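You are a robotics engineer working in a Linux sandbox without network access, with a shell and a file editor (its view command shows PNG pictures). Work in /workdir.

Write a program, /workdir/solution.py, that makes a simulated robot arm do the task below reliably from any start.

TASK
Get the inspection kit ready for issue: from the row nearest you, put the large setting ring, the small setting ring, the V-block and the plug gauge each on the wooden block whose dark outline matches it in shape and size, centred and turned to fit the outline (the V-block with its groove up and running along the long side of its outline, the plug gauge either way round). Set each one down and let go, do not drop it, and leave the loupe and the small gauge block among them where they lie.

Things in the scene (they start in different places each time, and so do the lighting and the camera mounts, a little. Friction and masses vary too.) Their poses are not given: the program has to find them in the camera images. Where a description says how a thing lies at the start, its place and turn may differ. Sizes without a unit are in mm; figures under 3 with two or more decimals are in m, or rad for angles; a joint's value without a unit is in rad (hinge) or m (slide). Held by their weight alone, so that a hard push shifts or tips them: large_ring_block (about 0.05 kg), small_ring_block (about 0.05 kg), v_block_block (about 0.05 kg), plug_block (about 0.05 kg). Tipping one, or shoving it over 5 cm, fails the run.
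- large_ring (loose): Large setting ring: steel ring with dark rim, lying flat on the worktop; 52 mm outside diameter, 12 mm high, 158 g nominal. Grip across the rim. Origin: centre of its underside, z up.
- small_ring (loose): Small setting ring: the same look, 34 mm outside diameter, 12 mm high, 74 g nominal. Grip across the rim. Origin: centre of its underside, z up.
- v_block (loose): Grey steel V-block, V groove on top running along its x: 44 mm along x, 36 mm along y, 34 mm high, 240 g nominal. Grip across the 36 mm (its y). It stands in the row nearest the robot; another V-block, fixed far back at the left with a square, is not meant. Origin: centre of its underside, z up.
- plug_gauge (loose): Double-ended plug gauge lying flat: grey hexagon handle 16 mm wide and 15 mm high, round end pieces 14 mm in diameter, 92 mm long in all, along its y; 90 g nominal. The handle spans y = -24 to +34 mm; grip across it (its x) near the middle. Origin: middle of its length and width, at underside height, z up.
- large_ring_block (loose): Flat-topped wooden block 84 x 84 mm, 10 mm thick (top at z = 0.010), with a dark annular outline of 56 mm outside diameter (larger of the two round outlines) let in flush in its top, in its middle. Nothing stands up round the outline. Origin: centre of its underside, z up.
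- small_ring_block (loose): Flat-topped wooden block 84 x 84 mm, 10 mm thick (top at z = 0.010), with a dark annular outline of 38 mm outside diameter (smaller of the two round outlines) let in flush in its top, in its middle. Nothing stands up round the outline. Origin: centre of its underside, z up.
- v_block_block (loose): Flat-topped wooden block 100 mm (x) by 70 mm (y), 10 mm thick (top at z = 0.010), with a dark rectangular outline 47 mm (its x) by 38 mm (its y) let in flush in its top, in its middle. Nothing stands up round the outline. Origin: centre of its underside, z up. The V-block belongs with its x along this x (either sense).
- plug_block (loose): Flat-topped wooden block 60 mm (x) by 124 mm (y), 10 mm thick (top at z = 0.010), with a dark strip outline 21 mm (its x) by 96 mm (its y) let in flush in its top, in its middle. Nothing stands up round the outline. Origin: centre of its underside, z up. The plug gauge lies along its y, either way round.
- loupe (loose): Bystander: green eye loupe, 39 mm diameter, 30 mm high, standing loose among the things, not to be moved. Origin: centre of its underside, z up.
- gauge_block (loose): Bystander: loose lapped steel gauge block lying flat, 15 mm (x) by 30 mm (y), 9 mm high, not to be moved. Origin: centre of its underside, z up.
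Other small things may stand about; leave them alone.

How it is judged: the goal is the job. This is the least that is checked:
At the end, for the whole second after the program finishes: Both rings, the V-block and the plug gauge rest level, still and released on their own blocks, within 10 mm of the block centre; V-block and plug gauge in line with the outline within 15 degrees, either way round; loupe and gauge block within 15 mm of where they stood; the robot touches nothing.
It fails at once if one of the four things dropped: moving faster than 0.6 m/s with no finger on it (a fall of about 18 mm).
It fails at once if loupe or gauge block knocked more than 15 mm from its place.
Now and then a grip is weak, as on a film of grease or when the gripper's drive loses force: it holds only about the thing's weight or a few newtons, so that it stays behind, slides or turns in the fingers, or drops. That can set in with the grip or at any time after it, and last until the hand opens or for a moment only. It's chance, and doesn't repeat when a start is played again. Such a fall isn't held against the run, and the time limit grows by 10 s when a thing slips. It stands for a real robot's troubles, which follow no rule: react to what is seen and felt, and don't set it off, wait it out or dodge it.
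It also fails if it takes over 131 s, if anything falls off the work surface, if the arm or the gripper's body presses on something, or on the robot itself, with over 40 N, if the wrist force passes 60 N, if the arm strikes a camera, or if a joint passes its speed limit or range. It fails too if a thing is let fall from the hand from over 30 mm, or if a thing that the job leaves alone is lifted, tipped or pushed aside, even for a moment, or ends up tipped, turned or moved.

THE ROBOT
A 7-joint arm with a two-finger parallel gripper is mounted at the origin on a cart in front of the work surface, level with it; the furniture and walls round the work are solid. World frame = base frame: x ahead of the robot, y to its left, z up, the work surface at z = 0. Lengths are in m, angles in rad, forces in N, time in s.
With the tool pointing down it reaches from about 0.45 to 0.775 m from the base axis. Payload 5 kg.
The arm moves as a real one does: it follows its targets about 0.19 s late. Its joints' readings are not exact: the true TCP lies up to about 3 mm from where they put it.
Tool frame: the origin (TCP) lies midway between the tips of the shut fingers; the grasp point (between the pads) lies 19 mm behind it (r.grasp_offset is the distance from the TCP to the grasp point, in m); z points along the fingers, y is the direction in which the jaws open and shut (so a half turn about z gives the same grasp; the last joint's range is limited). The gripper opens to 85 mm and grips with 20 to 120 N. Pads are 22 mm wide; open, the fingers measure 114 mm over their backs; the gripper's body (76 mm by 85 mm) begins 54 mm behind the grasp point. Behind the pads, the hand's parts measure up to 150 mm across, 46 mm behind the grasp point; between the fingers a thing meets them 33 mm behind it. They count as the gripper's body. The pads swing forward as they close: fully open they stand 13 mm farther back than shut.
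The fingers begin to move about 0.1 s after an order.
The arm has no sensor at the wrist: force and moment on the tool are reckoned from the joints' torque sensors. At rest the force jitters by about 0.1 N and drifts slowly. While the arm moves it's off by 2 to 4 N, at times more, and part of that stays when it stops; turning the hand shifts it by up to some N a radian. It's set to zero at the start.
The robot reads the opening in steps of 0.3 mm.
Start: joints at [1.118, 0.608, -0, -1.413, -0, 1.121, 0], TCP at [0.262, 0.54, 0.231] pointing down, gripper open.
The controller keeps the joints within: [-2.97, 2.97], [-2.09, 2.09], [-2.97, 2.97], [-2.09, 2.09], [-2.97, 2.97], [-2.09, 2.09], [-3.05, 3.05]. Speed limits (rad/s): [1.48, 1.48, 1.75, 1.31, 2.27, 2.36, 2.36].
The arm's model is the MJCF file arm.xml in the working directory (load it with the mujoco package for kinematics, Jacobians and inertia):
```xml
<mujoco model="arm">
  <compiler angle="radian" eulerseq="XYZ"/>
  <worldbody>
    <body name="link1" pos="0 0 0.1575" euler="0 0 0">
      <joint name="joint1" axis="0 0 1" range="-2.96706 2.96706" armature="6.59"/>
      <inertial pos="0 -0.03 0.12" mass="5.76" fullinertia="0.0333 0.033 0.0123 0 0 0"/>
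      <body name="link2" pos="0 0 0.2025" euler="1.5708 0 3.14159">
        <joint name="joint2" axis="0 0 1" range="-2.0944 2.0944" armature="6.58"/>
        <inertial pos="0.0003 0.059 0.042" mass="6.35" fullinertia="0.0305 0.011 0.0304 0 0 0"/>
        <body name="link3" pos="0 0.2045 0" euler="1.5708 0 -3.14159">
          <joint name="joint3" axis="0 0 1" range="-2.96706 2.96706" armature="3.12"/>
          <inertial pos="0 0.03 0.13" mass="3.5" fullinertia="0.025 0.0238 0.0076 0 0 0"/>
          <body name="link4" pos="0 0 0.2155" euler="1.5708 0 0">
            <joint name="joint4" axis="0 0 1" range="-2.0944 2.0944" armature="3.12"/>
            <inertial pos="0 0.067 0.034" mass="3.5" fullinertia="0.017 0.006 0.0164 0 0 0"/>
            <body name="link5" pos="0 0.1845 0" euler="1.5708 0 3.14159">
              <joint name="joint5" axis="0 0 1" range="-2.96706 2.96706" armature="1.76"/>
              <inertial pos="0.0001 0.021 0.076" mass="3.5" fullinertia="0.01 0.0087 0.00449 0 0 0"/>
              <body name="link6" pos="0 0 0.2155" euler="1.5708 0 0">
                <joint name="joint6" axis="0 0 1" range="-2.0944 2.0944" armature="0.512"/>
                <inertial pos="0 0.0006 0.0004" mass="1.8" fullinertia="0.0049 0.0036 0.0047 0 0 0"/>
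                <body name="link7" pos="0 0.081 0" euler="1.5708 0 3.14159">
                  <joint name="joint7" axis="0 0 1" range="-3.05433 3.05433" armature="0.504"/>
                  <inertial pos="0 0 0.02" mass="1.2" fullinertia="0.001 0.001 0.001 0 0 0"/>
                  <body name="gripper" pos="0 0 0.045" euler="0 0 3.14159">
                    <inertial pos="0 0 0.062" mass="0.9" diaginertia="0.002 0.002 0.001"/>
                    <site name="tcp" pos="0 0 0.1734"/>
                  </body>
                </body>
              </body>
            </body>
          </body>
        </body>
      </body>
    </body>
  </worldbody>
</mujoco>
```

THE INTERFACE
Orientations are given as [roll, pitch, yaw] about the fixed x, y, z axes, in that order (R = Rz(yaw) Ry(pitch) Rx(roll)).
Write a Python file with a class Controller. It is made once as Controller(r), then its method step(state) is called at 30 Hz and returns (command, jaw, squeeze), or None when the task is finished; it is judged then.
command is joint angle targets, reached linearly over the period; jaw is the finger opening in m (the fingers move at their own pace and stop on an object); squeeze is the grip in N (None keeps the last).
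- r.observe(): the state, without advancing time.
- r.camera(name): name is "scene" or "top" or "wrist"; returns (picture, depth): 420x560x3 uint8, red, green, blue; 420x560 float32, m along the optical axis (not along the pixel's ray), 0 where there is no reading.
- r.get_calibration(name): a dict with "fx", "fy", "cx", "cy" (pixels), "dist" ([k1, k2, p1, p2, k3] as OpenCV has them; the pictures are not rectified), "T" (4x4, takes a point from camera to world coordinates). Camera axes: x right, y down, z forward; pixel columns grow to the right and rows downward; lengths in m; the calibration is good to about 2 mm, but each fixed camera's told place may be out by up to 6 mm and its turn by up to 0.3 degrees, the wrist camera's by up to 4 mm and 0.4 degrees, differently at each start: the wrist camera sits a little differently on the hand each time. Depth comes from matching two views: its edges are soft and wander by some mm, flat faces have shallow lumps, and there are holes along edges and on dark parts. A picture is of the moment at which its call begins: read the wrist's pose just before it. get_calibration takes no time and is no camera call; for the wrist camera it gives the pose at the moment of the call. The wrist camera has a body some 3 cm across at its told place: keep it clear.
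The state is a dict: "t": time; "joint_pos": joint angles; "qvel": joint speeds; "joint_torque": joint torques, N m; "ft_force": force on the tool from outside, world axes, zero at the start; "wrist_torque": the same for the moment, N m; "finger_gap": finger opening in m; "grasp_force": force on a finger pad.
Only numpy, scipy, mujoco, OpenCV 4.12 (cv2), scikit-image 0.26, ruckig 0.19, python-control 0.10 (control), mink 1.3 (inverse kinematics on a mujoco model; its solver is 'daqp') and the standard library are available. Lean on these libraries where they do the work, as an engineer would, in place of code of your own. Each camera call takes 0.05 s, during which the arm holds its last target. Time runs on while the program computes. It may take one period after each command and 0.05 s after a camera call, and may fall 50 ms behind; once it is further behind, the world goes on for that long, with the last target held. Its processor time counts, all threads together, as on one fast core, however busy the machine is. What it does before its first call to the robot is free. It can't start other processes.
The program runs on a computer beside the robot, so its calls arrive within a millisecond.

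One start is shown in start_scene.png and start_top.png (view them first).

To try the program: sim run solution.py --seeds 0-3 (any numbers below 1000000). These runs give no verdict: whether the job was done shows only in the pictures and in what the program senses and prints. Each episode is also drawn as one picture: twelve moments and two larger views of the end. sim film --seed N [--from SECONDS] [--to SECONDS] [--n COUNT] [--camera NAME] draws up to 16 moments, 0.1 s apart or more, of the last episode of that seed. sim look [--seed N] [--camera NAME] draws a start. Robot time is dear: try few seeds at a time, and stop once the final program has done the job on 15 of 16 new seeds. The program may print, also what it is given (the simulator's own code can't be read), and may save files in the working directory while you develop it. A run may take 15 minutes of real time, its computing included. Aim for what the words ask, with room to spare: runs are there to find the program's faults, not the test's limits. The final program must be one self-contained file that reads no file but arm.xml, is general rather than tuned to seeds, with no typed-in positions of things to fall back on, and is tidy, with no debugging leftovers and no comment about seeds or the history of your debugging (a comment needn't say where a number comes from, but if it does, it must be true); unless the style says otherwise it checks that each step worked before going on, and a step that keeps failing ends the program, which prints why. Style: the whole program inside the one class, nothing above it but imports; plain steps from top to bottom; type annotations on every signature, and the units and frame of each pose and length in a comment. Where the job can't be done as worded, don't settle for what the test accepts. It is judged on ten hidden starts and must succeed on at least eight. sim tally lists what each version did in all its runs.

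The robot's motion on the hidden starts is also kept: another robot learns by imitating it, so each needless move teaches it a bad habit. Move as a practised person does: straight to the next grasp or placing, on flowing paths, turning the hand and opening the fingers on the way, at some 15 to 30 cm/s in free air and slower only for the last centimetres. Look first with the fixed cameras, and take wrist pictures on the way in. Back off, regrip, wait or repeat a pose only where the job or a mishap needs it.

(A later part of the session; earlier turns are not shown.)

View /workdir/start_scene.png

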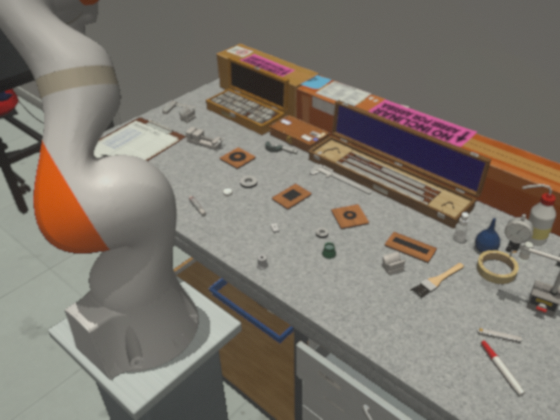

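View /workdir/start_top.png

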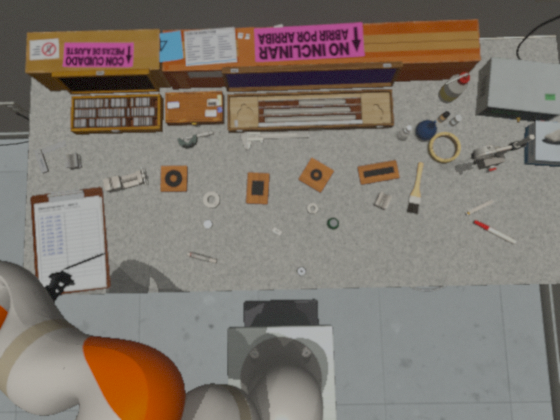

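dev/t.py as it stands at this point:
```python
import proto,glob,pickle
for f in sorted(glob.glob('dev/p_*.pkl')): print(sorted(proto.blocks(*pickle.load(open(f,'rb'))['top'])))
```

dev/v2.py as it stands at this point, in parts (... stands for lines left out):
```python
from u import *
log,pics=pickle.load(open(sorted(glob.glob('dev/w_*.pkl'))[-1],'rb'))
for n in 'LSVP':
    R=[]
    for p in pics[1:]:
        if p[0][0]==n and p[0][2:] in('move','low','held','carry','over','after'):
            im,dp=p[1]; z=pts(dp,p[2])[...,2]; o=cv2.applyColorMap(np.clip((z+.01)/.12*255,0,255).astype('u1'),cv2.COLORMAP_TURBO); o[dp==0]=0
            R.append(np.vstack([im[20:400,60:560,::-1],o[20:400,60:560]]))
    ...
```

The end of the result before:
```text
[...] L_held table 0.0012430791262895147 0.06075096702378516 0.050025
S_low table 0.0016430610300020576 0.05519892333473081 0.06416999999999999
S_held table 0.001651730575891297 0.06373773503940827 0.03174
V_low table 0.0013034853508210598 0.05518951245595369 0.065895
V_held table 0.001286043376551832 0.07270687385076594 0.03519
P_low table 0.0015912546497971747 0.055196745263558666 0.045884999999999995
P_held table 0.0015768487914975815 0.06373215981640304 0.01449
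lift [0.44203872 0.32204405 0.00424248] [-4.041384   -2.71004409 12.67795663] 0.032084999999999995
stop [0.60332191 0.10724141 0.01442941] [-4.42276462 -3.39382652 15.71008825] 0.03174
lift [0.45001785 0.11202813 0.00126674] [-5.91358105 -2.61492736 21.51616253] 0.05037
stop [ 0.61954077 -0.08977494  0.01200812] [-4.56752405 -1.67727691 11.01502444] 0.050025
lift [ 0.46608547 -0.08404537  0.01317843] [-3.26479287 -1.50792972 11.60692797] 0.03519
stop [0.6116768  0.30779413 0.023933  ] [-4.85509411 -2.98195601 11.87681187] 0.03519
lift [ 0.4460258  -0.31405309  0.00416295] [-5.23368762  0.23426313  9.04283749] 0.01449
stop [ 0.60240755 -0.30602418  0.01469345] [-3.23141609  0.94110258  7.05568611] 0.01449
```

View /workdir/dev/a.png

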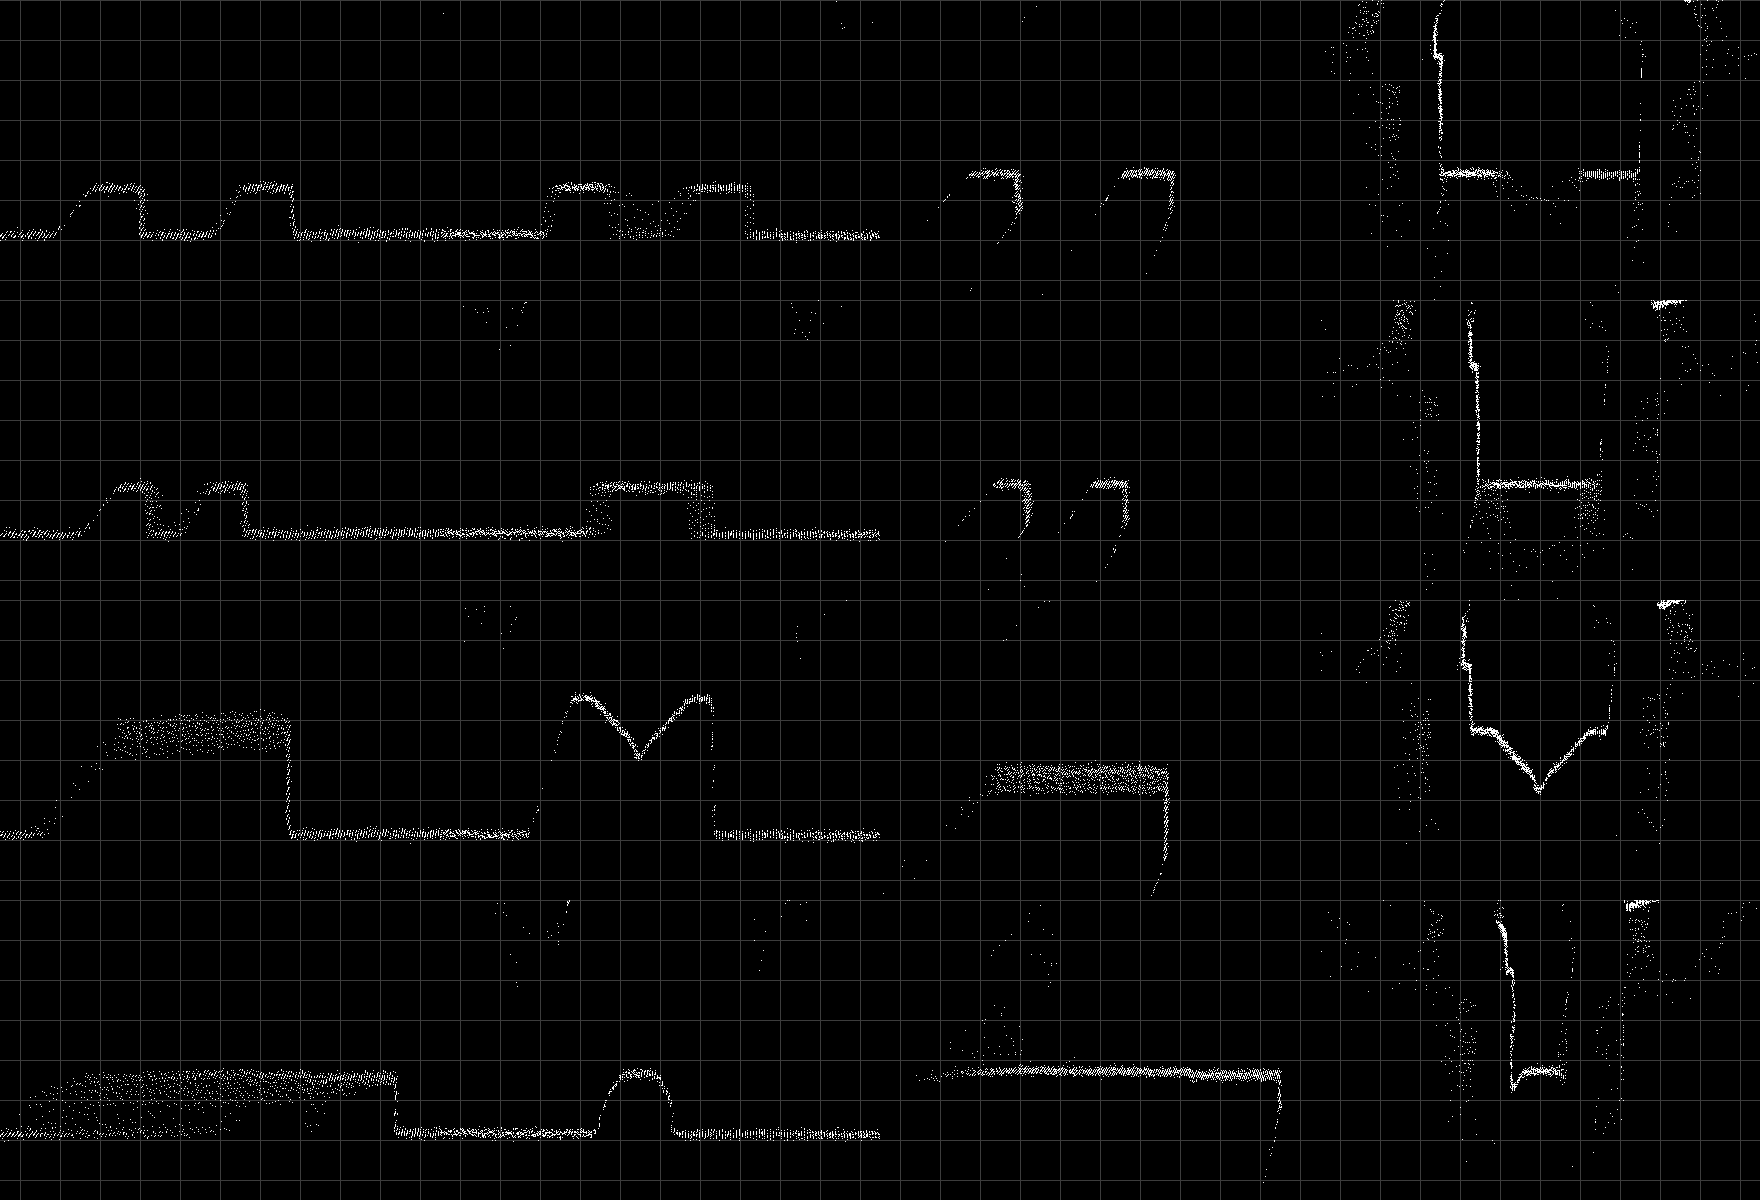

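```bash
cd /workdir; cat > solution.py <<'E'
from collections.abc import Generator
from itertools import permutations

import cv2
import mink
import mujoco
import numpy as np
import ruckig
from scipy.optimize import least_squares
from scipy.spatial.transform import Rotation


class Controller:
    """Puts both setting rings, the V-block and the plug gauge on their wooden blocks.

    The top camera maps the bench; the wrist camera refines each part and block on the way in,
    measures how the part sits in the fingers, and checks it after release.

    Lengths are in m, angles in rad, forces in N, times in s. Positions are in the world frame
    unless a comment says otherwise. A pose is a 4x4 matrix from a body's frame to the world; that
    frame has its origin in the middle of the body, x along its length and z up. The hand frame
    has its origin at the TCP, y along the jaws' travel and z up, away from the finger tips.
    """

    Steps = Generator[None, None, None]  # a piece of the job; each yield is one control period

    class Mishap(Exception):
        """A step did not work, and the part may be tried again."""

    # Length, width (gripped across) and height, m, body frame.
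    SIZE = {
        "large_ring": (0.052, 0.052, 0.012), "large_ring_block": (0.084, 0.084, 0.010),
        "small_ring": (0.034, 0.034, 0.012), "small_ring_block": (0.084, 0.084, 0.010),
        "v_block": (0.044, 0.036, 0.034), "v_block_block": (0.100, 0.070, 0.010),
        "plug": (0.092, 0.016, 0.015), "plug_block": (0.124, 0.060, 0.010),
    }
    BORE = {"large_ring": 0.025, "small_ring": 0.014}  # inside diameter, m
    GROOVE_ROOT = 0.021  # m above the V-block's underside; the flanks rise at 45 degrees
    # The parts, and how far above its underside the finger tips grip each, m.
    TIP_HEIGHT = {"large_ring": 0.0045, "small_ring": 0.0045, "v_block": 0.014, "plug": 0.004}

    CELL = 0.003  # side of a cell of the bench map, m
    MAP_X, MAP_Y = (0.33, 0.80), (-0.54, 0.54)  # the bench within reach, m, world frame
    REACH = (0.38, 0.80)  # where things are looked for, m from the base axis

    PERIOD = 1 / 30  # s
    JOINT_SPEED = (1.48, 1.48, 1.75, 1.31, 2.27, 2.36, 2.36)  # limits, rad/s
    HAND_TO_TOOL = np.diag([1.0, -1.0, -1.0, 1.0])
    HOVER = 0.085  # TCP height of the empty hand between parts, m, world frame
    BLEND = 0.3  # overlap of a vertical and a level move, s
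    SQUEEZE = 25.0  # N
    TRIES = 5  # for each part

    def __init__(self, r: object) -> None:
        self.robot = r
        model = mujoco.MjModel.from_xml_path("arm.xml")
        self.measured = mink.Configuration(model)
        self.commanded = mink.Configuration(model)
        self.tool_task = mink.FrameTask("tcp", "site", position_cost=1.0, orientation_cost=0.05)
        self.elbow_task = mink.PostureTask(model, cost=np.array([0, 0, 0.01, 0, 0, 0, 0]))
        self.elbow_task.set_target(np.zeros(7))
        speeds = {f"joint{i + 1}": 0.85 * limit for i, limit in enumerate(self.JOINT_SPEED)}
        self.limits = [mink.ConfigurationLimit(model, min_distance_from_limits=0.025),
                       mink.VelocityLimit(model, speeds)]
        self.rays = {camera: self.pixel_rays(camera) for camera in ("top", "wrist")}

        self.sense(r.observe())
        self.commanded.update(self.state["joint_pos"])
        self.home = self.hand.copy()  # start pose of the hand, clear of the top camera's view
        # The hand's path: x, y (m) and yaw (rad) in one generator, z (m) in another; world frame.
        self.level = self.Axes([*self.hand[:2, 3], self.heading(self.hand)],
                               [0.7, 0.7, 4.0], [4.0, 4.0, 20.0], self.PERIOD)
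        self.vertical = self.Axes([self.hand[2, 3]], [0.7], [4.0], self.PERIOD)
        self.jaw = 0.085  # ordered opening, m

        # Centres of the map's cells, m, world frame.
        self.cells = np.dstack(np.meshgrid(np.arange(*self.MAP_X, self.CELL),
                                           np.arange(*self.MAP_Y, self.CELL), indexing="ij"))
        self.clutter = np.zeros(self.cells.shape[:2])  # height of all that is left alone, m
        self.poses: dict[str, np.ndarray] = {}  # of the parts and blocks, as last seen
        self.aligned = False  # whether the map has been shifted to agree with the wrist camera
        self.skew = 0.0  # where the wrist camera sees the middle of the jaws, m, hand frame y
        self.held_gap = 0.0  # opening on the held part, m; 0 with an empty hand
        self.hold = np.eye(4)  # pose of the held part in the hand frame
        self.job = self.run()

    def step(self, state: dict) -> tuple[np.ndarray, float, float] | None:
        self.sense(state)
        try:
            next(self.job)
        except StopIteration:
            return None
        x, y, yaw = self.level.advance()
        z, = self.vertical.advance()
        self.tool_task.set_target(mink.SE3.from_matrix(self.pose(x, y, z, yaw) @ self.HAND_TO_TOOL))
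        speed = mink.solve_ik(self.commanded, [self.tool_task, self.elbow_task], self.PERIOD,
                              "daqp", damping=1e-8, limits=self.limits)
        self.commanded.integrate_inplace(speed, self.PERIOD)
        return self.commanded.q, self.jaw, self.SQUEEZE

    # ------------------------------------------------------------------ the job

    def run(self) -> Steps:
        try:
            self.survey()
        except self.Mishap as mishap:
            print(f"Stopped: {mishap}.")
            return
        todo = list(min(permutations(self.TIP_HEIGHT), key=self.empty_travel))
        failures = dict.fromkeys(todo, 0)
        while todo:
            part = todo[0]
            try:
                if not self.held_gap:
                    yield from self.approach(part)
                    if self.seated(part):
                        todo.pop(0)
                        continue
                    yield from self.grasp(part)
                yield from self.carry(part)
                yield from self.set_down(part)
                yield from self.release_and_check(part)
                todo.pop(0)
            except self.Mishap as mishap:
                print(f"{self.state['t']:.1f} s, {part}: {mishap}.")
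                yield from self.recover(part)
                failures[part] += 1
                if failures[part] == self.TRIES:
                    print(f"Stopped: {part} failed {self.TRIES} times.")
                    break
                # A falling part may have struck one that was already placed.
                todo += [other for other in self.TIP_HEIGHT
                         if other not in todo and self.distance(other, part) < 0.08]
        while not (self.level.arrived() and self.vertical.arrived()):
            yield
        if not todo:
            print("All four parts are on their blocks.")

    def survey(self) -> None:
        """Find the parts and blocks with the top camera, and map everything else."""
        heights, wood = self.top_view()
        for part in self.TIP_HEIGHT:
            self.poses[part] = self.search(part, heights)
            self.poses[part + "_block"] = self.search(part + "_block", wood)
        standing = cv2.morphologyEx(np.uint8(heights > 0.005), cv2.MORPH_OPEN, np.ones((2, 2)))
        self.clutter = heights * standing
        for name in self.poses:
            self.clutter[self.outside(name, self.cells) < 0.008] = 0

    def empty_travel(self, order: tuple[str, ...]) -> float:
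        """How far the empty hand travels if the parts are done in this order, m."""
        first = np.linalg.norm(self.poses[order[0]][:2, 3] - self.hand[:2, 3])
        return first + sum(self.distance(a + "_block", b) for a, b in zip(order, order[1:]))

    def approach(self, part: str) -> Steps:
        """Move over the part and find it with the wrist camera while coming in."""
        yaw, opening, _ = self.plan_grasp(part)
        goal = self.poses[part][:2, 3].copy()
        yield from self.set_off(goal, yaw, max(self.HOVER, self.tallest(part, goal) + 0.02))
        while self.level.time_left > self.BLEND or self.distance_to(goal) > 0.03:
            if self.hand[2, 3] > 0.06:
                self.jaw = opening
            if self.level.time_left < self.BLEND + 0.15:
                self.move_vertical(max(0.055, self.tallest(part, goal) + 0.015))
            yield
        while self.hand[2, 3] > self.HOVER + 0.04:
            yield
        self.jaw = opening

        seen = self.locate(part, self.wrist_view())
        if seen is None:
            yield from self.search_again(part)
            raise self.Mishap("not where it was expected; looked for it from above")
        if not self.aligned:
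            self.align_map(seen[:2, 3] - self.poses[part][:2, 3])
        self.poses[part] = seen

    def grasp(self, part: str) -> Steps:
        """Come down round the part and close the fingers on it."""
        _, width, height = self.SIZE[part]
        yaw, self.jaw, tip_z = self.plan_grasp(part)
        centre = self.poses[part][:3, 3]
        goal = centre[:2] - self.skew * np.array([-np.sin(yaw), np.cos(yaw)])
        self.move_level(goal, yaw)
        self.move_vertical(max(centre[2] + height / 2, self.tallest(part, goal)) + 0.008)
        while self.level.time_left > 0.2 or self.state["finger_gap"] < self.jaw - 0.004:
            yield

        z = tip_z - self.tip_retreat(width)
        rest = self.state["ft_force"][2]
        self.move_vertical(z, 0.12)
        while self.hand[2, 3] > z + 0.003:
            if self.state["ft_force"][2] - rest > 12:
                raise self.Mishap("the fingers met something on the way down")
            yield

        opening, self.jaw = self.jaw, 0.0
        firm, deadline = 0, self.state["t"] + 1.0
        while firm < 2 and self.state["t"] < deadline:
            yield
            firm = firm + 1 if self.state["grasp_force"] > self.SQUEEZE / 2 else 0
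        if firm < 2 or abs(self.state["finger_gap"] - width) > 0.006:
            self.jaw = opening
            yield from self.pause(0.3)
            raise self.Mishap("no firm grip")
        self.held_gap = self.state["finger_gap"]
        self.hold = self.pose(0, self.skew, centre[2] - self.hand[2, 3], 0)

    def carry(self, part: str) -> Steps:
        """Take the part to just above its block, sighting block and grip on the way in."""
        block = part + "_block"
        yaw = self.plan_placing(part)
        goal, yaw, _, _ = self.placing(part, yaw)
        underside = max(self.tallest(part, goal), self.SIZE[block][2]) + 0.022
        yield from self.set_off(goal, yaw, underside + self.hang(part), part)
        for remaining in (0.07, 0.02):
            while self.distance_to(goal) > remaining or self.level.time_left > 2 * self.BLEND:
                yield from self.watch_grip(part)
                if self.level.time_left < self.BLEND:
                    self.move_vertical(self.placing(part, yaw)[2] + 0.008)
            points = self.wrist_view()
            self.sight_hold(part, points)
            self.sight_block(block, points)
            goal, yaw, _, _ = self.placing(part, yaw)
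            self.move_level(goal, yaw)
        while self.level.time_left > self.BLEND:
            yield from self.watch_grip(part)

    def set_down(self, part: str) -> Steps:
        """Lower the part until the block is felt; one that hangs askew is pressed level."""
        _, _, touch_z, flat_z = self.placing(part, self.level.target[2])
        rest = self.state["ft_force"][2]
        # TCP height (m), speed (m/s) and the force that ends the descent (N).
        stages = [(touch_z + 0.001, 0.10, 10.0), (flat_z - 0.003, 0.007, 5.0)]
        if touch_z > flat_z + 0.003:
            stages.insert(1, (flat_z + 0.001, 0.02, 15.0))
        for z, speed, force in stages:
            self.move_vertical(z, speed)
            while not self.vertical.arrived():
                yield from self.watch_grip(part)
                if self.state["ft_force"][2] - rest > force:
                    self.vertical.halt([self.hand[2, 3]])
                    return

    def release_and_check(self, part: str) -> Steps:
        """Let go, and look at the part while the hand rises from it."""
        gap, self.held_gap = self.state["finger_gap"], 0.0
        self.jaw = gap + 0.016
        deadline = self.state["t"] + 1.5
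        while self.state["finger_gap"] < gap + 0.004:
            if self.state["t"] > deadline:
                self.held_gap, self.jaw = gap, 0.0
                raise self.Mishap("the fingers did not open")
            yield
        self.move_vertical(self.HOVER)
        while self.vertical.time_left > self.BLEND:
            yield
        points = self.wrist_view()
        self.sight_block(part + "_block", points)
        seen = self.locate(part, points)
        if seen is None:
            raise self.Mishap("not seen after release")
        self.poses[part] = seen
        if not self.seated(part):
            raise self.Mishap("not seated on its outline")

    def recover(self, part: str) -> Steps:
        """Stop going down, turn back to where the part was last known, and feel if it is held."""
        self.vertical.halt([self.hand[2, 3]])
        self.move_vertical(self.hand[2, 3] + 0.02 if self.held_gap else self.HOVER)
        if self.held_gap:
            self.move_level(self.poses[part][:2, 3], self.level.position[2])
            deadline = self.state["t"] + 0.5
            while self.state["finger_gap"] > 0.005 and self.state["t"] < deadline:
                yield
            self.held_gap = self.state["finger_gap"] if self.state["finger_gap"] > 0.005 else 0.0

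    def search_again(self, part: str) -> Steps:
        """Take the arm out of the top camera's view and find a part that has strayed."""
        yield from self.set_off(self.home[:2, 3], self.heading(self.home), self.home[2, 3])
        while self.distance_to(self.home[:2, 3]) > 0.02:
            yield
        heights, _ = self.top_view()
        for name in self.poses:
            if name.endswith("_block") and name not in self.TIP_HEIGHT:
                heights -= self.SIZE[name][2] * self.soft_inside(self.outside(name, self.cells))
        self.poses[part] = self.search(part, heights)

    def seated(self, part: str) -> bool:
        """Whether the part was last seen flat on its block, centred and in line."""
        block = part + "_block"
        offset = np.linalg.inv(self.poses[block]) @ self.poses[part]  # block frame
        sag = offset[2, 3] - (self.SIZE[block][2] + self.SIZE[part][2]) / 2
        in_line = part in self.BORE or abs(offset[0, 0]) > np.cos(np.radians(7))
        return bool(np.hypot(*offset[:2, 3]) < 0.005 and abs(sag) < 0.003 and in_line)

    # ------------------------------------------------------------------ planning

    def plan_grasp(self, part: str) -> tuple[float, float, float]:
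        """The hand's yaw (rad), opening (m) and finger tip height (m, world) for the grasp."""
        _, width, height = self.SIZE[part]
        centre = self.poses[part][:3, 3]
        wanted = centre[2] - height / 2 + self.TIP_HEIGHT[part]
        highest = centre[2] + height / 2 - 0.0035
        yaws = self.hand_yaws(part, part)
        onward = self.hand_yaws(part, part + "_block")
        turning = self.turn_cost(self.level.target[2], yaws, centre)
        turning += self.turn_cost(yaws[:, None], onward, self.poses[part + "_block"][:3, 3]).min(1)
        heights = self.heights_without(part)
        options = []
        for spare, reluctance in ((0.020, 0.0), (0.012, 3.0)):
            floors = self.tip_floors(heights, centre, yaws, width + spare)
            costs = turning + reluctance + self.crowding(floors, wanted)
            options += [(cost, yaw, width + spare, np.clip(floor[1], wanted, highest))
                        for cost, yaw, floor in zip(costs, yaws, floors.T) if floor[0] <= highest]
        if not options:
            raise self.Mishap("no room for the fingers")
        return min(options)[1:]

    def plan_placing(self, part: str) -> float:
        """The hand's yaw for setting the part on its block, rad, world frame."""
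        block = part + "_block"
        centre = self.poses[block][:3, 3]
        yaws = self.hand_yaws(part, block)
        floors = self.tip_floors(self.heights_without(part), centre, yaws, self.held_gap + 0.016)
        costs = self.turn_cost(self.level.position[2], yaws, centre)
        costs += self.crowding(floors, self.SIZE[block][2] + self.TIP_HEIGHT[part])
        return yaws[np.argmin(costs)]

    def placing(self, part: str, yaw: float) -> tuple[np.ndarray, float, float, float]:
        """Where the TCP puts the held part on its outline: xy (m), yaw (rad, close to the given),
        and the heights (m) at which the part first touches and lies flat; world frame."""
        block = self.poses[part + "_block"]
        if part not in self.BORE:
            yaw += (self.heading(block) - yaw + np.pi / 2) % np.pi - np.pi / 2
        goal = block[:2, 3] - self.pose(0, 0, 0, yaw)[:2, :2] @ self.hold[:2, 3]
        top = self.SIZE[part + "_block"][2]
        return goal, yaw, top + self.hang(part), top + self.SIZE[part][2] / 2 - self.hold[2, 3]

    def hang(self, part: str) -> float:
        """How far the held part's lowest point is below the TCP, m."""
        length, _, height = self.SIZE[part]
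        slope = abs(self.hold[2, 0])
        return (length * slope + height * np.sqrt(1 - slope**2)) / 2 - self.hold[2, 3]

    def hand_yaws(self, part: str, place: str) -> np.ndarray:
        """The yaws (rad, world) that suit the part at this place and the last joint's range."""
        pose = self.poses[place]
        bearing = np.arctan2(pose[1, 3], pose[0, 3])
        if part in self.BORE:
            yaws = self.level.target[2] + np.radians(np.arange(-360, 361, 10))
        else:
            yaws = self.heading(pose) + np.pi * np.arange(-2, 3)
        return yaws[abs(yaws - bearing) < 2.8]

    @staticmethod
    def turn_cost(start: np.ndarray | float, yaws: np.ndarray, place: np.ndarray) -> np.ndarray:
        """Favours short turns, and the wrist camera on the far side of the place (m, world)."""
        return (yaws - start) ** 2 + 0.4 * (yaws - np.arctan2(place[1], place[0])) ** 2

    def tip_floors(self, heights: np.ndarray, centre: np.ndarray, yaws: np.ndarray,
                   opening: float) -> np.ndarray:
        """The lowest safe finger tip height (m, world) for the hand over the centre (m, world):
        one column for each yaw, one row for each of four growing side margins."""
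        offsets = self.cells - centre[:2]
        near = (heights > 0) & (np.linalg.norm(offsets, axis=2) < 0.10)
        (dx, dy), z = offsets[near].T, heights[near] + 0.0035
        cos, sin = np.cos(yaws)[:, None], np.sin(yaws)[:, None]
        x, y = abs(cos * dx + sin * dy), abs(cos * dy - sin * dx)  # m, hand frame
        knuckles = np.where((x < 0.04) & (y < 0.078), z - 0.045, 0)
        beside = np.maximum(x - 0.011, y - opening / 2 - 0.0145)  # from the fingers' outline, m
        return np.array([np.where(beside < margin, z, knuckles).max(axis=1, initial=0)
                         for margin in (-0.002, 0.003, 0.007, 0.012)])

    @staticmethod
    def crowding(floors: np.ndarray, tip_z: float) -> np.ndarray:
        """The cost, for each yaw, of neighbours that reach above the finger tips (m, world)."""
        return np.array([50.0, 20.0, 5.0, 1.0]) @ np.clip((floors - tip_z) / 0.006, 0, 1)

    def tallest(self, part: str, goal: np.ndarray) -> float:
        """The height (m) of the tallest other thing under the way to the goal (xy, m, world)."""
        start = np.array(self.level.position[:2])
        offsets, way = self.cells - start, goal - start
        along = np.clip(offsets @ way / (way @ way + 1e-9), 0, 1)
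        under = np.linalg.norm(offsets - along[..., None] * way, axis=2) < 0.06
        return self.heights_without(part)[under].max(initial=0)

    def heights_without(self, part: str) -> np.ndarray:
        """The bench map (heights in m) with every body but this part where it was last seen."""
        heights = self.clutter.copy()
        for name, pose in self.poses.items():
            if name != part:
                row, column = self.cell_of(pose[:2, 3])
                patch = np.s_[max(row - 25, 0):row + 26, max(column - 25, 0):column + 26]
                top = (pose[2, 3] + self.SIZE[name][2] / 2) * (self.outside(name, self.cells[patch]) < 0.001)
                heights[patch] = np.maximum(heights[patch], top)
        return heights

    @staticmethod
    def tip_retreat(opening: float) -> float:
        """How far behind the TCP the finger tips stand at this opening, m."""
        return 0.0572 - np.sqrt(0.0575**2 - (opening / 2 - 0.0055) ** 2)

    # ------------------------------------------------------------------ moving

    class Axes:
        """A jerk-limited motion of some axes (m or rad) whose target may change at any time."""

        def __init__(self, start: list[float], acceleration: list[float], jerk: list[float],
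                     period: float) -> None:
            self.generator = ruckig.Ruckig(len(start), period)
            self.input = ruckig.InputParameter(len(start))
            self.output = ruckig.OutputParameter(len(start))
            self.input.synchronization = ruckig.Synchronization.Phase
            self.input.max_velocity = [1.0] * len(start)
            self.input.max_acceleration, self.input.max_jerk = acceleration, jerk
            self.halt(start)

        def halt(self, position: list[float]) -> None:
            self.input.current_position = self.input.target_position = position
            self.input.current_velocity = self.input.current_acceleration = [0.0] * len(position)
            self.position, self.target, self.time_left = position, position, 0.0

        def aim(self, target: list[float], speed: list[float]) -> None:
            self.input.target_position, self.input.max_velocity = target, speed
            trajectory = ruckig.Trajectory(len(target))
            self.generator.calculate(self.input, trajectory)
            self.target, self.time_left = target, trajectory.duration

        def advance(self) -> list[float]:
            self.generator.update(self.input, self.output)
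            self.output.pass_to_input(self.input)
            self.position = list(self.output.new_position)
            self.time_left = self.output.trajectory.duration - self.output.time
            return self.position

        def arrived(self) -> bool:
            return self.time_left <= 0

    def move_level(self, goal: np.ndarray, yaw: float) -> None:
        """Send the TCP to xy (m) and yaw (rad), world frame; slower with the arm stretched."""
        start = np.array(self.level.position[:2])
        stretch = max(np.linalg.norm(start), np.linalg.norm(goal))
        way = abs(goal - start) + 1e-9
        speed = np.interp(stretch, (0.68, 0.78), (0.28, 0.19)) * way.max() / np.linalg.norm(way)
        self.level.aim([*goal, yaw], [speed, speed, 1.4])

    def move_vertical(self, z: float, speed: float = 0.18) -> None:
        """Send the TCP to a height (m, world frame) at up to this speed (m/s)."""
        self.vertical.aim([z], [speed])

    def set_off(self, goal: np.ndarray, yaw: float, z: float, part: str = "") -> Steps:
        """Rise to z and swing into the level move to the goal (m, rad, world), holding the part."""
        self.move_vertical(z)
        while self.vertical.position[0] < z and self.vertical.time_left > self.BLEND:
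            yield from self.watch_grip(part)
        self.move_level(goal, yaw)

    def watch_grip(self, part: str) -> Steps:
        """Let one period pass, and make sure that a held part is still between the fingers."""
        yield
        if self.held_gap:
            if self.state["finger_gap"] < self.held_gap - 0.004:
                raise self.Mishap("slipped in the fingers")
            x, y, _ = (self.hand @ self.hold)[:3, 3]
            self.poses[part] = self.pose(x, y, self.SIZE[part][2] / 2, self.heading(self.hand))

    def pause(self, seconds: float) -> Steps:
        for _ in range(round(seconds / self.PERIOD)):
            yield

    def sense(self, state: dict) -> None:
        """Take in the robot's state and work out the pose of the hand."""
        self.state = state
        self.measured.update(state["joint_pos"])
        tool = self.measured.get_transform_frame_to_world("tcp", "site").as_matrix()
        self.hand = tool @ self.HAND_TO_TOOL

    # ------------------------------------------------------------------ top camera

    def top_view(self) -> tuple[np.ndarray, np.ndarray]:
        """Two maps of the bench from averaged frames: height (m) and wood colour (0 to 1)."""
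        pictures, depths = zip(*(self.robot.camera("top") for _ in range(5)))
        depth = np.sum(depths, axis=0) / np.maximum(np.count_nonzero(depths, axis=0), 1)
        calibration = self.robot.get_calibration("top")
        points, camera = self.levelled(self.rays["top"][depth > 0] * depth[depth > 0, None],
                                       calibration["T"])
        points = points[self.on_map(points)]
        total, count = np.zeros((2, *self.clutter.shape), np.float32)
        np.add.at(total, self.cell_of(points), points[:, 2])
        np.add.at(count, self.cell_of(points), 1)
        total, count = (cv2.GaussianBlur(a, (0, 0), 0.6) for a in (total, count))
        heights = total / np.maximum(count, 1e-6)

        # The colours are read off on the plane of the blocks' tops.
        plane = np.dstack([self.cells, np.full(heights.shape, self.SIZE["plug_block"][2])])
        x, y, z = np.moveaxis(self.into(camera, plane), 2, 0)  # m, camera frame
        radial = (1 + calibration["dist"][0] * (x**2 + y**2) / z**2) / z
        columns = np.float32(calibration["cx"] + calibration["fx"] * x * radial)
        rows = np.float32(calibration["cy"] + calibration["fy"] * y * radial)
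        colour = cv2.remap(np.mean(pictures, axis=0, dtype=np.float32), columns, rows, cv2.INTER_LINEAR)
        orange = (colour[..., 0] - colour[..., 2]) / (colour.sum(axis=2) + 60)
        return heights, np.clip((orange - np.median(orange)) / 0.2, 0, 1)

    def search(self, name: str, field: np.ndarray) -> np.ndarray:
        """The pose at which a part best matches the height map, or a block the wood map."""
        ticks = self.CELL * np.arange(-25, 26)
        patch = np.dstack(np.meshgrid(ticks, ticks, indexing="ij"))
        radius = np.linalg.norm(self.cells, axis=2)
        too_far = (radius < self.REACH[0]) | (radius > self.REACH[1])

        def match(yaw: float) -> tuple[float, float, int]:
            """The share of the template left unexplained at its best cell, the yaw, that cell."""
            local = patch @ self.pose(0, 0, 0, yaw)[:2, :2]  # m, body frame
            window = np.float32(self.footprint(name, local, solid=True) < 0.010)
            template = self.template(name, local)
            template = np.float32(window * (template - np.average(template, weights=window)))
            spread = cv2.filter2D(field**2, -1, window) - cv2.filter2D(field, -1, window) ** 2 / window.sum()
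            misfit = 1 + (spread - 2 * cv2.filter2D(field, -1, template)) / np.sum(template**2)
            misfit[too_far] = np.inf
            return misfit.min(), yaw, misfit.argmin()

        length, width, height = self.SIZE[name]
        period = 1 if name in self.BORE else 90 if length == width else 180  # degrees
        best = min(match(yaw) for yaw in np.radians(np.arange(0, period, 15)))
        misfit, yaw, cell = min(best, *(match(best[1] + turn) for turn in np.radians([-5, 5])))
        if misfit > 0.5:
            raise self.Mishap(f"{name} is not to be seen from above")
        return self.pose(*self.cells.reshape(-1, 2)[cell], height / 2, yaw)

    def template(self, name: str, xy: np.ndarray) -> np.ndarray:
        """A part's height (m) or a block's wood colour at points xy (m, body frame)."""
        inside = self.soft_inside(self.footprint(name, xy))
        if name == "v_block":
            return inside * np.minimum(self.SIZE[name][2], self.GROOVE_ROOT + abs(xy[..., 1]))
        if name in self.TIP_HEIGHT:
            return inside * self.SIZE[name][2]
        # The dark outline is about 2 mm larger all round than its part.
        return inside - self.soft_inside(self.footprint(name.removesuffix("_block"), xy) - 0.002)

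    @staticmethod
    def soft_inside(distance: np.ndarray) -> np.ndarray:
        """From 1 inside an outline to 0 outside it (distance in m), blurred as the top view is."""
        return np.clip(0.5 - distance / 0.008, 0, 1)

    # ------------------------------------------------------------------ wrist camera

    def wrist_view(self) -> np.ndarray:
        """What the wrist camera sees now, less the gripper, as points (m, world frame)."""
        self.sense(self.robot.observe())
        camera = self.robot.get_calibration("wrist")["T"]
        _, depth = self.robot.camera("wrist")
        around = np.ones((3, 3), np.uint8)
        jump = cv2.dilate(depth, around) - cv2.erode(np.where(depth > 0, depth, 9), around)
        sound = (depth > 0) & (depth < 0.5) & (jump < 0.014)
        sound[1::2] = sound[:, 1::2] = False
        points, _ = self.levelled(self.rays["wrist"][sound] * depth[sound, None], camera)
        x, y, z = self.into(self.hand, points).T  # m, hand frame
        fingers = (z > -0.007) & (abs(x) < 0.02) & (abs(y - self.skew) > self.state["finger_gap"] / 2 - 0.004)
        return points[~fingers & (z < 0.033) & self.on_map(points)]

    def unmapped(self, part: str, points: np.ndarray) -> np.ndarray:
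        """Those points (m, world frame) that stand above all that is known besides the part."""
        known = cv2.dilate(self.heights_without(part), np.ones((5, 5), np.uint8))
        return points[points[:, 2] > known[self.cell_of(points)] + 0.005]

    def locate(self, part: str, points: np.ndarray) -> np.ndarray | None:
        """The pose of the part lying free among the points (m, world frame), if it is there."""
        length, width, height = self.SIZE[part]
        loose = self.unmapped(part, points)
        covered = np.zeros(self.clutter.shape, np.uint8)
        covered[self.cell_of(loose)] = 1
        count, labels = cv2.connectedComponents(cv2.dilate(covered, np.ones((2, 2), np.uint8)))
        areas = np.bincount(labels[covered > 0], minlength=count) * self.CELL**2
        heaps = [loose[labels[self.cell_of(loose)] == label]
                 for label in np.flatnonzero(areas > 0.3 * length * width)]
        away = [np.linalg.norm(heap[:, :2].mean(axis=0) - self.poses[part][:2, 3]) for heap in heaps]
        turns = np.radians([0] if part in self.BORE else [0, 90, 30, -30, 60, -60])
        for index in np.argsort(away)[:3]:
            heap = heaps[index]
            x, y = np.percentile(heap[:, :2], (3, 97), axis=0).mean(axis=0)
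            z = np.percentile(heap[:, 2], 85) - height / 2
            starts = [self.pose(x, y, z, self.heading(self.poses[part]) + turn) for turn in turns]
            pose = self.fit(part, heap, starts, (1, 1, 1, 1, 1, 1))
            if pose is not None and (part == "plug" or pose[2, 2] > 0.8):
                return pose
        return None

    def sight_hold(self, part: str, points: np.ndarray) -> None:
        """Measure how the part sits in the fingers, where it can slide and turn between the pads."""
        length, width, _ = self.SIZE[part]
        local = self.into(self.hand, self.unmapped(part, points))  # m, hand frame
        local = local[(np.hypot(local[:, 0], local[:, 2]) < length / 2 + 0.03)
                      & (abs(local[:, 1]) < width / 2 + 0.006)]
        starts = [self.hold.copy() for _ in range(7)]
        for start, pitch in zip(starts[1:], (0, 25, -25, 55, -55, 85)):
            start[:3, :3] = Rotation.from_euler("y", pitch, degrees=True).as_matrix()
            start[2, 3] -= 0.005
        hold = self.fit(part, local, starts, (1, 1, 1, 0, 1, 0))
        if hold is not None:
            self.hold, self.skew = hold, np.clip(hold[1, 3], -0.005, 0.005)

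    def sight_block(self, block: str, points: np.ndarray) -> None:
        """Refine the block's pose from the points (m, world frame) along its edges."""
        low = points[(points[:, 2] > 0.003) & (points[:, 2] < self.SIZE[block][2] + 0.0015)]
        rim = low[abs(self.outside(block, low[:, :2])) < 0.011]
        pose = self.fit(block, rim, [self.poses[block]], (1, 1, 0, 0, 0, 1))
        if pose is not None:
            self.poses[block] = pose

    def fit(self, name: str, points: np.ndarray, starts: list[np.ndarray],
            free: tuple[int, ...]) -> np.ndarray | None:
        """The first pose, refined from one of the starts, that puts the body's surface through
        most of the points (m, the starts' frame). It may change in the free ones of the body's
        x, y, z, roll, pitch and yaw."""
        if len(points) < 60:
            return None
        points = points[::1 + len(points) // 500]
        free_axes = np.flatnonzero(free)

        def moved(change: np.ndarray) -> np.ndarray:
            """The pose after a change, given in mm at the body's middle or 30 mm from it."""
            twist = np.zeros(6)
            twist[free_axes] = change / 1000
            motion = np.eye(4)
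            motion[:3, :3], motion[:3, 3] = cv2.Rodrigues(twist[3:] / 0.03)[0], twist[:3]
            return start @ motion

        def residuals(change: np.ndarray) -> np.ndarray:
            """The points' distances from the surface, mm, and a weak pull toward the start."""
            return np.append(1000 * self.surface(name, self.into(moved(change), points)), 0.1 * change)

        for start in starts:
            change = np.zeros(len(free_axes))
            for scale in (3.0, 0.8):
                change = least_squares(residuals, change, loss="cauchy", f_scale=scale,
                                       ftol=1e-3, max_nfev=12).x
            if np.mean(abs(residuals(change)) < 1.5) > 0.75:
                return moved(change)
        return None

    def align_map(self, shift: np.ndarray) -> None:
        """Shift all that the top camera saw by xy (m, world), taking out its mounting error."""
        self.cells = self.cells + shift
        for pose in self.poses.values():
            pose[:2, 3] += shift
        self.aligned = True

    # ------------------------------------------------------------------ geometry

    def pixel_rays(self, camera: str) -> np.ndarray:
        """For each pixel, the point it sees at a depth of 1 m, camera frame."""
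        c = self.robot.get_calibration(camera)
        matrix = np.array([[c["fx"], 0, c["cx"]], [0, c["fy"], c["cy"]], [0, 0, 1]])
        pixels = np.dstack(np.meshgrid(np.arange(560.0), np.arange(420.0)))
        xy = cv2.undistortPoints(pixels.reshape(-1, 1, 2), matrix, np.asarray(c["dist"]))
        return np.dstack([xy.reshape(pixels.shape), np.ones(pixels.shape[:2])])

    def levelled(self, points: np.ndarray, camera: np.ndarray) -> tuple[np.ndarray, np.ndarray]:
        """Correct the camera's told tilt and height so that it sees the worktop at z = 0.
        Takes points in the camera frame; gives them in the world frame (m), and the new pose."""
        sample = points[::7] @ camera[:3, :3].T + camera[:3, 3]
        sample = sample[self.on_map(sample) & (abs(sample[:, 2]) < 0.02)]
        if len(sample) < 100:
            raise self.Mishap("the worktop is not in view")
        basis = np.column_stack([sample[:, :2] - camera[:2, 3], np.ones(len(sample))])
        plane = np.array([0, 0, np.percentile(sample[:, 2], 30)])  # slopes in x and y, height (m)
        for band in (0.005, 0.004, 0.003):
            worktop = abs(sample[:, 2] - basis @ plane) < band
            plane = np.linalg.lstsq(basis[worktop], sample[worktop, 2], rcond=None)[0]
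        camera = camera.copy()
        camera[:3, :3] = Rotation.from_rotvec([-plane[1], plane[0], 0]).as_matrix() @ camera[:3, :3]
        camera[2, 3] -= plane[2]
        return points @ camera[:3, :3].T + camera[:3, 3], camera

    def footprint(self, name: str, xy: np.ndarray, solid: bool = False) -> np.ndarray:
        """Signed distance (m) of points xy (m, body frame) from the body seen from above."""
        length, width, _ = self.SIZE[name]
        if name not in self.BORE:
            return np.maximum(abs(xy[..., 0]) - length / 2, abs(xy[..., 1]) - width / 2)
        radius = np.hypot(xy[..., 0], xy[..., 1])
        return radius - width / 2 if solid else np.maximum(radius - width / 2, self.BORE[name] / 2 - radius)

    def surface(self, name: str, points: np.ndarray) -> np.ndarray:
        """Signed distance (m) of points (m, body frame) from the body's surface."""
        length, _, height = self.SIZE[name]
        x, y, z = points.T
        if name == "plug":
            return np.maximum(abs(x) - length / 2, np.hypot(y, z) - height / 2)
        distance = np.maximum(self.footprint(name, points), abs(z) - height / 2)
        if name == "v_block":
            return np.maximum(distance, (z + height / 2 - self.GROOVE_ROOT - abs(y)) / np.sqrt(2))
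        return distance

    def outside(self, name: str, xy: np.ndarray) -> np.ndarray:
        """Signed distance (m) of points xy (m, world) from the body's outline where last seen."""
        pose = self.poses[name]
        turn = self.pose(0, 0, 0, self.heading(pose))[:2, :2]
        return self.footprint(name, (xy - pose[:2, 3]) @ turn, solid=True)

    def cell_of(self, points: np.ndarray) -> tuple[np.ndarray, np.ndarray]:
        """The map's row and column under each point (m, world frame)."""
        row, column = np.rint((points[..., :2] - self.cells[0, 0]) / self.CELL).astype(int).T
        return row, column

    def on_map(self, points: np.ndarray) -> np.ndarray:
        """Which points (m, world frame) lie over the mapped part of the bench."""
        (x0, y0), (x1, y1) = self.cells[0, 0], self.cells[-1, -1]
        return (points[:, 0] > x0) & (points[:, 0] < x1) & (points[:, 1] > y0) & (points[:, 1] < y1)

    def distance(self, a: str, b: str) -> float:
        """Level distance between two bodies, m."""
        return np.linalg.norm(self.poses[a][:2, 3] - self.poses[b][:2, 3])

    def distance_to(self, goal: np.ndarray) -> float:
        """Level distance (m) of the TCP from xy (m, world frame)."""
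        return np.linalg.norm(self.hand[:2, 3] - goal)

    @staticmethod
    def pose(x: float, y: float, z: float, yaw: float) -> np.ndarray:
        """The level pose at x, y, z (m), turned by yaw (rad)."""
        cos, sin = np.cos(yaw), np.sin(yaw)
        return np.array([[cos, -sin, 0, x], [sin, cos, 0, y], [0, 0, 1, z], [0, 0, 0, 1]])

    @staticmethod
    def heading(pose: np.ndarray) -> float:
        """The yaw of a pose's x axis, rad."""
        return np.arctan2(pose[1, 0], pose[0, 0])

    @staticmethod
    def into(pose: np.ndarray, points: np.ndarray) -> np.ndarray:
        """Points (m) expressed in the frame that has this pose."""
        return (points - pose[:3, 3]) @ pose[:3, :3]
E
cat > dev/off.py <<'E'
import sys; sys.path.insert(0,'.')
import pickle,glob,time,numpy as np
from solution import Controller
np.set_printoptions(precision=1,suppress=True,linewidth=200)
class R:
    def __init__(s,d): s.d=d; s.i=0
    def observe(s): return s.d['state']
    def get_calibration(s,n): return s.d[n][1]
    def camera(s,n): s.i+=1; f=s.d[n][0]; return f[s.i%len(f)]
import builtins, solution
for f in sorted(glob.glob('dev/p_*.pkl')):
    c=Controller(R(pickle.load(open(f,'rb')))); M=[]
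    def mn(*a,**k):
        o=builtins.min(*a,**k)
        if len(a)==3: M.append(o[0])
        return o
    solution.min=mn
    t=time.process_time(); c.survey(); t=time.process_time()-t
    print('%.2f'%t,np.array(M)*100,[ (np.round(np.hypot(*p[:2,3]),3).item()) for p in c.poses.values()])
    o=[]
    for p in c.TIP_HEIGHT:
        y,op,z=c.plan_grasp(p); fl=c.tip_floors(c.heights_without(p),c.poses[p][:3,3],np.array([y]),op)
        o.append('%s %.0f %.0f %.1f %s'%(p[0],np.degrees(y),op*1e3,z*1e3,fl[:,0]*1e3))
    print('    ',*o)
d=pickle.load(open(sorted(glob.glob('dev/p_*.pkl'))[1],'rb'))
c=Controller(R(d)); c.survey()
log,pics=pickle.load(open(sorted(glob.glob('dev/w_*.pkl'))[-1],'rb'))
N=dict(L='large_ring',S='small_ring',V='v_block',P='plug')
sh=lambda T:(T[:3,3]*1e3,np.degrees(solution.Rotation.from_matrix(T[:3,:3]).as_euler('xyz')))
F=c.fit
def fit(n,p,s,f):
    t=time.process_time(); o=F(n,p,s,f)
    print('     ',n,len(p),'%.0fms'%(1e3*(time.process_time()-t)),None if o is None else (*sh(o),np.mean(abs(c.surface(n,c.into(o,p)))<.0015).round(2))); return o
c.fit=fit
for tag,pic,cal,_,st in pics[1:]:
    d['state']=st; d['wrist']=([pic],cal); n=N[tag[0]]; t=time.process_time(); P=c.wrist_view(); print(tag,'%.0fms'%(1e3*(time.process_time()-t)))
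    if tag[2:] in('carry','over','after'): c.sight_block(n+'_block',P)
    if tag[2:] in('move','hover','low','after'): c.poses[n]=c.locate(n,P)
    if tag[2:]=='grip': c.hold=c.pose(0,0,c.SIZE[n][2]/2-c.hand[2,3],0)
    if tag[2:] in('held','carry','over'): c.sight_hold(n,P)
E
OMP_NUM_THREADS=1 OPENBLAS_NUM_THREADS=1 python dev/off.py
```

```text
0.62 [18.6 21.3 14.  22.8  7.8 21.2 17.7 22.7] [0.423, 0.635, 0.507, 0.578, 0.528, 0.538, 0.419, 0.635]
     l 44 72 4.5 [0. 0. 0. 0.] s 34 54 4.5 [0. 0. 0. 0.] v 35 56 14.0 [ 0.   0.  13.5 13.5] p 60 36 4.0 [0. 0. 0. 0.]
0.67 [17.  24.4 13.2 26.  10.9 23.9 15.  20. ] [0.457, 0.622, 0.541, 0.609, 0.47, 0.678, 0.542, 0.672]
     l 34 72 4.5 [0. 0. 0. 0.] s 44 54 4.5 [0. 0. 0. 0.] v -30 56 14.0 [0. 0. 0. 0.] p 105 36 4.0 [0. 0. 0. 0.]
0.66 [14.8 18.6 13.8 17.9 12.4 18.4 13.8 15.1] [0.549, 0.6, 0.454, 0.63, 0.522, 0.68, 0.462, 0.667]
     l 24 72 4.5 [0. 0. 0. 0.] s 34 54 4.5 [0. 0. 0. 0.] v 15 56 14.0 [11.1 11.1 11.1 11.1] p 115 36 4.0 [0. 0. 0. 0.]
0.69 [12.1 26.1 18.6 24.6 10.2 20.6 13.7 22.9] [0.498, 0.653, 0.569, 0.641, 0.545, 0.64, 0.549, 0.67]
     l 34 72 4.5 [0. 0. 0. 0.] s 44 54 4.5 [0. 0. 0. 0.] v -35 56 14.0 [ 8.3 10.5 10.5 10.5] p 70 36 4.0 [0. 0. 0. 0.]
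0.68 [10.1 28.6 21.7 23.5  8.4 26.4 12.1 21.8] [0.534, 0.68, 0.51, 0.596, 0.581, 0.65, 0.44, 0.634]
     l 34 72 4.5 [0. 0. 0. 0.] s 44 54 4.5 [0. 0. 0. 0.] v -50 56 14.0 [0.  4.5 4.5 4.5] p 125 36 4.0 [0. 0. 0. 0.]
0.66 [13.  14.5 14.7 13.2 10.3 16.1 12.3 14.8] [0.442, 0.604, 0.586, 0.55, 0.491, 0.662, 0.587, 0.664]
     l 34 72 4.5 [0. 0. 0. 0.] s 44 54 4.5 [0. 0. 0. 0.] v -10 56 14.0 [5.4 5.4 5.4 5.4] p 110 36 4.0 [0. 0. 0. 0.]
0.67 [13.  27.9 12.3 24.3  8.8 23.3 16.1 22.1] [0.57, 0.604, 0.554, 0.672, 0.59, 0.695, 0.576, 0.649]
     l 34 72 4.5 [0. 0. 0. 0.] s 44 54 4.5 [0. 0. 0. 0.] v 0 56 14.0 [0.  0.  0.  6.6] p 140 36 4.0 [0. 0. 0. 0.]
0.64 [15.  28.5 17.7 23.9  7.6 22.  10.8 21.9] [0.488, 0.599, 0.597, 0.553, 0.483, 0.661, 0.458, 0.596]
     l 34 72 4.5 [0. 0. 0. 0.] s 14 54 4.5 [0. 0. 0. 0.] v 5 56 14.0 [5.8 6.7 6.7 6.7] p 100 36 4.0 [0. 0. 0. 0.]
0.66 [21.7 19.2 16.4 12.3  9.4 21.4 11.7 12.3] [0.562, 0.631, 0.53, 0.595, 0.43, 0.682, 0.473, 0.653]
     l 34 72 4.5 [0. 0. 0. 0.] s 54 54 4.5 [0. 0. 0. 0.] v 35 56 14.0 [0. 0. 0. 0.] p 100 36 4.0 [0. 0. 0. 0.]
0.65 [16.8 27.5 14.8 24.2  7.8 22.  14.4 22.7] [0.543, 0.703, 0.476, 0.629, 0.472, 0.67, 0.529, 0.599]
     l 44 72 4.5 [0. 0. 0. 0.] s 34 54 4.5 [0. 0. 0. 0.] v -35 56 14.0 [5.4 5.4 6.1 6.1] p 105 36 4.0 [0. 0. 0. 0.]
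0.65 [10.9 23.4 24.4 21.3  9.4 20.7 12.9 17.6] [0.491, 0.632, 0.454, 0.717, 0.43, 0.534, 0.431, 0.655]
     l 34 72 4.5 [0. 0. 0. 0.] s 34 54 4.5 [0. 0. 0. 0.] v -50 56 14.0 [7.  8.1 8.1 8.1] p 95 36 4.0 [0. 0. 0. 0.]
0.66 [17.  24.  21.6 22.8  7.9 21.  26.9 23.5] [0.619, 0.574, 0.458, 0.631, 0.435, 0.695, 0.477, 0.661]
     l 54 72 4.5 [0. 0. 0. 0.] s 34 54 4.5 [0. 0. 0. 0.] v -30 56 14.0 [8. 8. 8. 8.] p 0 36 4.0 [0. 0. 0. 0.]
S_move 6ms
      small_ring 291 5ms (array([430.8, 319.1,   5.8]), array([ 0.1, -0.4, -5. ]), np.float64(0.98))
S_hover 5ms
      small_ring 298 3ms (array([430.8, 319.7,   5.6]), array([-0.4,  0.4, -5. ]), np.float64(0.97))
S_low 5ms
      small_ring 425 4ms (array([431.2, 319.8,   5.7]), array([ 0.1,  0.5, -5. ]), np.float64(0.97))
S_grip 5ms
S_held 5ms
      small_ring 551 5ms (array([-10.9,   0.4,   1.3]), array([0. , 0.1, 0. ]), np.float64(0.99))
S_carry 5ms
      small_ring_block 1603 3ms (array([596.4, 106.1,   5. ]), array([ 0. ,  0. , 69.2]), np.float64(0.97))
      small_ring 546 2ms (array([-11.2,   0.3,   1.2]), array([ 0. , -0.4,  0. ]), np.float64(0.99))
S_over 5ms
      small_ring_block 1115 3ms (array([595.8, 106.4,   5. ]), array([ 0. ,  0. , 69.3]), np.float64(0.98))
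      small_ring 559 2ms (array([-11.1,   0.3,   1.2]), array([ 0. , -0.1,  0. ]), np.float64(0.99))
S_after 5ms
      small_ring_block 1310 2ms (array([595.8, 106.4,   5. ]), array([ 0. ,  0. , 69.4]), np.float64(0.97))
      small_ring 404 4ms (array([592.2, 107.8,  15.8]), array([-0.4, -0.3, -5. ]), np.float64(0.97))
L_move 5ms
      large_ring 560 4ms (array([441.9, 110.1,   5.7]), array([-0., -0., -5.]), np.float64(0.98))
L_hover 6ms
      large_ring 611 4ms (array([441.8, 110.2,   5.6]), array([-0.1, -0.2, -5. ]), np.float64(0.98))
L_low 6ms
      large_ring 900 4ms (array([441.9, 110.2,   5.7]), array([-0. , -0.2, -5. ]), np.float64(0.97))
L_grip 6ms
L_held 6ms
      large_ring 1352 5ms (array([-8.2,  0.8,  4.2]), array([0. , 0.1, 0. ]), np.float64(0.99))
L_carry 5ms
      large_ring_block 1640 3ms (array([613. , -91.2,   5. ]), array([ 0. ,  0. , 71.4]), np.float64(0.98))
      large_ring 1355 3ms (array([-8.2,  1. ,  3.8]), array([ 0. , -0.1,  0. ]), np.float64(0.99))
L_over 5ms
      large_ring_block 1121 3ms (array([611.8, -90.7,   5. ]), array([ 0. ,  0. , 71.1]), np.float64(0.97))
      large_ring 1347 2ms (array([-8.3,  0.9,  3.7]), array([0. , 0.2, 0. ]), np.float64(0.99))
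L_after 6ms
      large_ring_block 1316 3ms (array([611.8, -90.9,   5. ]), array([ 0. ,  0. , 71.6]), np.float64(0.98))
      large_ring 879 4ms (array([611.4, -88.9,  15.7]), array([-0. , -0.1, -5. ]), np.float64(0.98))
V_move 6ms
      v_block 679 5ms (array([458.7, -85.3,  17. ]), array([  0.2,  -0.3, 148.8]), np.float64(0.98))
V_hover 6ms
      v_block 698 5ms (array([459.2, -85.2,  16.9]), array([  0.7,  -0.3, 148. ]), np.float64(0.98))
V_low 5ms
      v_block 1069 5ms (array([459.4, -84.7,  17.1]), array([  0. ,   0.2, 148.2]), np.float64(0.97))
V_grip 6ms
V_held 5ms
      v_block 1361 4ms (array([-5.6,  0.5,  3.9]), array([0. , 0.1, 0. ]), np.float64(0.97))
V_carry 6ms
      v_block_block 1234 3ms (array([604.5, 308.7,   5. ]), array([  0. ,   0. , 164.3]), np.float64(0.98))
      v_block 1364 3ms (array([-5.7,  0.6,  3.4]), array([0. , 0.2, 0. ]), np.float64(0.97))
V_over 6ms
      v_block_block 895 3ms (array([604.4, 308.3,   5. ]), array([  0.,   0., 164.]), np.float64(0.99))
      v_block 1372 3ms (array([-5.7,  0.5,  3.2]), array([0. , 0.3, 0. ]), np.float64(0.96))
V_after 5ms
      v_block_block 1277 3ms (array([604. , 308.1,   5. ]), array([  0. ,   0. , 162.8]), np.float64(0.98))
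      v_block 1032 5ms (array([606.6, 309.6,  27.1]), array([  0.3,   0.2, 162.9]), np.float64(0.97))
P_move 5ms
      plug 573 4ms (array([ 440.5, -313.4,    7.3]), array([ -0. ,  -0.3, 110.1]), np.float64(0.95))
P_hover 5ms
      plug 523 4ms (array([ 440.7, -313.3,    7.3]), array([ -0. ,  -0.3, 110.1]), np.float64(0.97))
P_low 6ms
      plug 741 5ms (array([ 440.6, -313.2,    7.5]), array([ -0. ,  -0.6, 110.3]), np.float64(0.98))
P_grip 5ms
P_held 6ms
      plug 675 3ms (array([-1.4,  0.7,  3.2]), array([0. , 0.9, 0. ]), np.float64(0.98))
P_carry 5ms
      plug_block 1665 4ms (array([ 599.2, -304.9,    5. ]), array([ 0. ,  0. , 95.9]), np.float64(0.98))
      plug 684 2ms (array([-1.3,  0.6,  2.9]), array([0., 1., 0.]), np.float64(0.97))
P_over 5ms
      plug_block 1283 3ms (array([ 597.9, -305.1,    5. ]), array([ 0. ,  0. , 96.3]), np.float64(0.98))
      plug 681 2ms (array([-1.3,  0.4,  2.7]), array([0. , 0.9, 0. ]), np.float64(0.98))
P_after 5ms
      plug_block 1354 3ms (array([ 598.8, -305.5,    5. ]), array([ 0. ,  0. , 96.3]), np.float64(0.99))
      plug 724 5ms (array([ 602.6, -304.5,   17.3]), array([ 0. , -0.2, 96.1]), np.float64(0.96))
```

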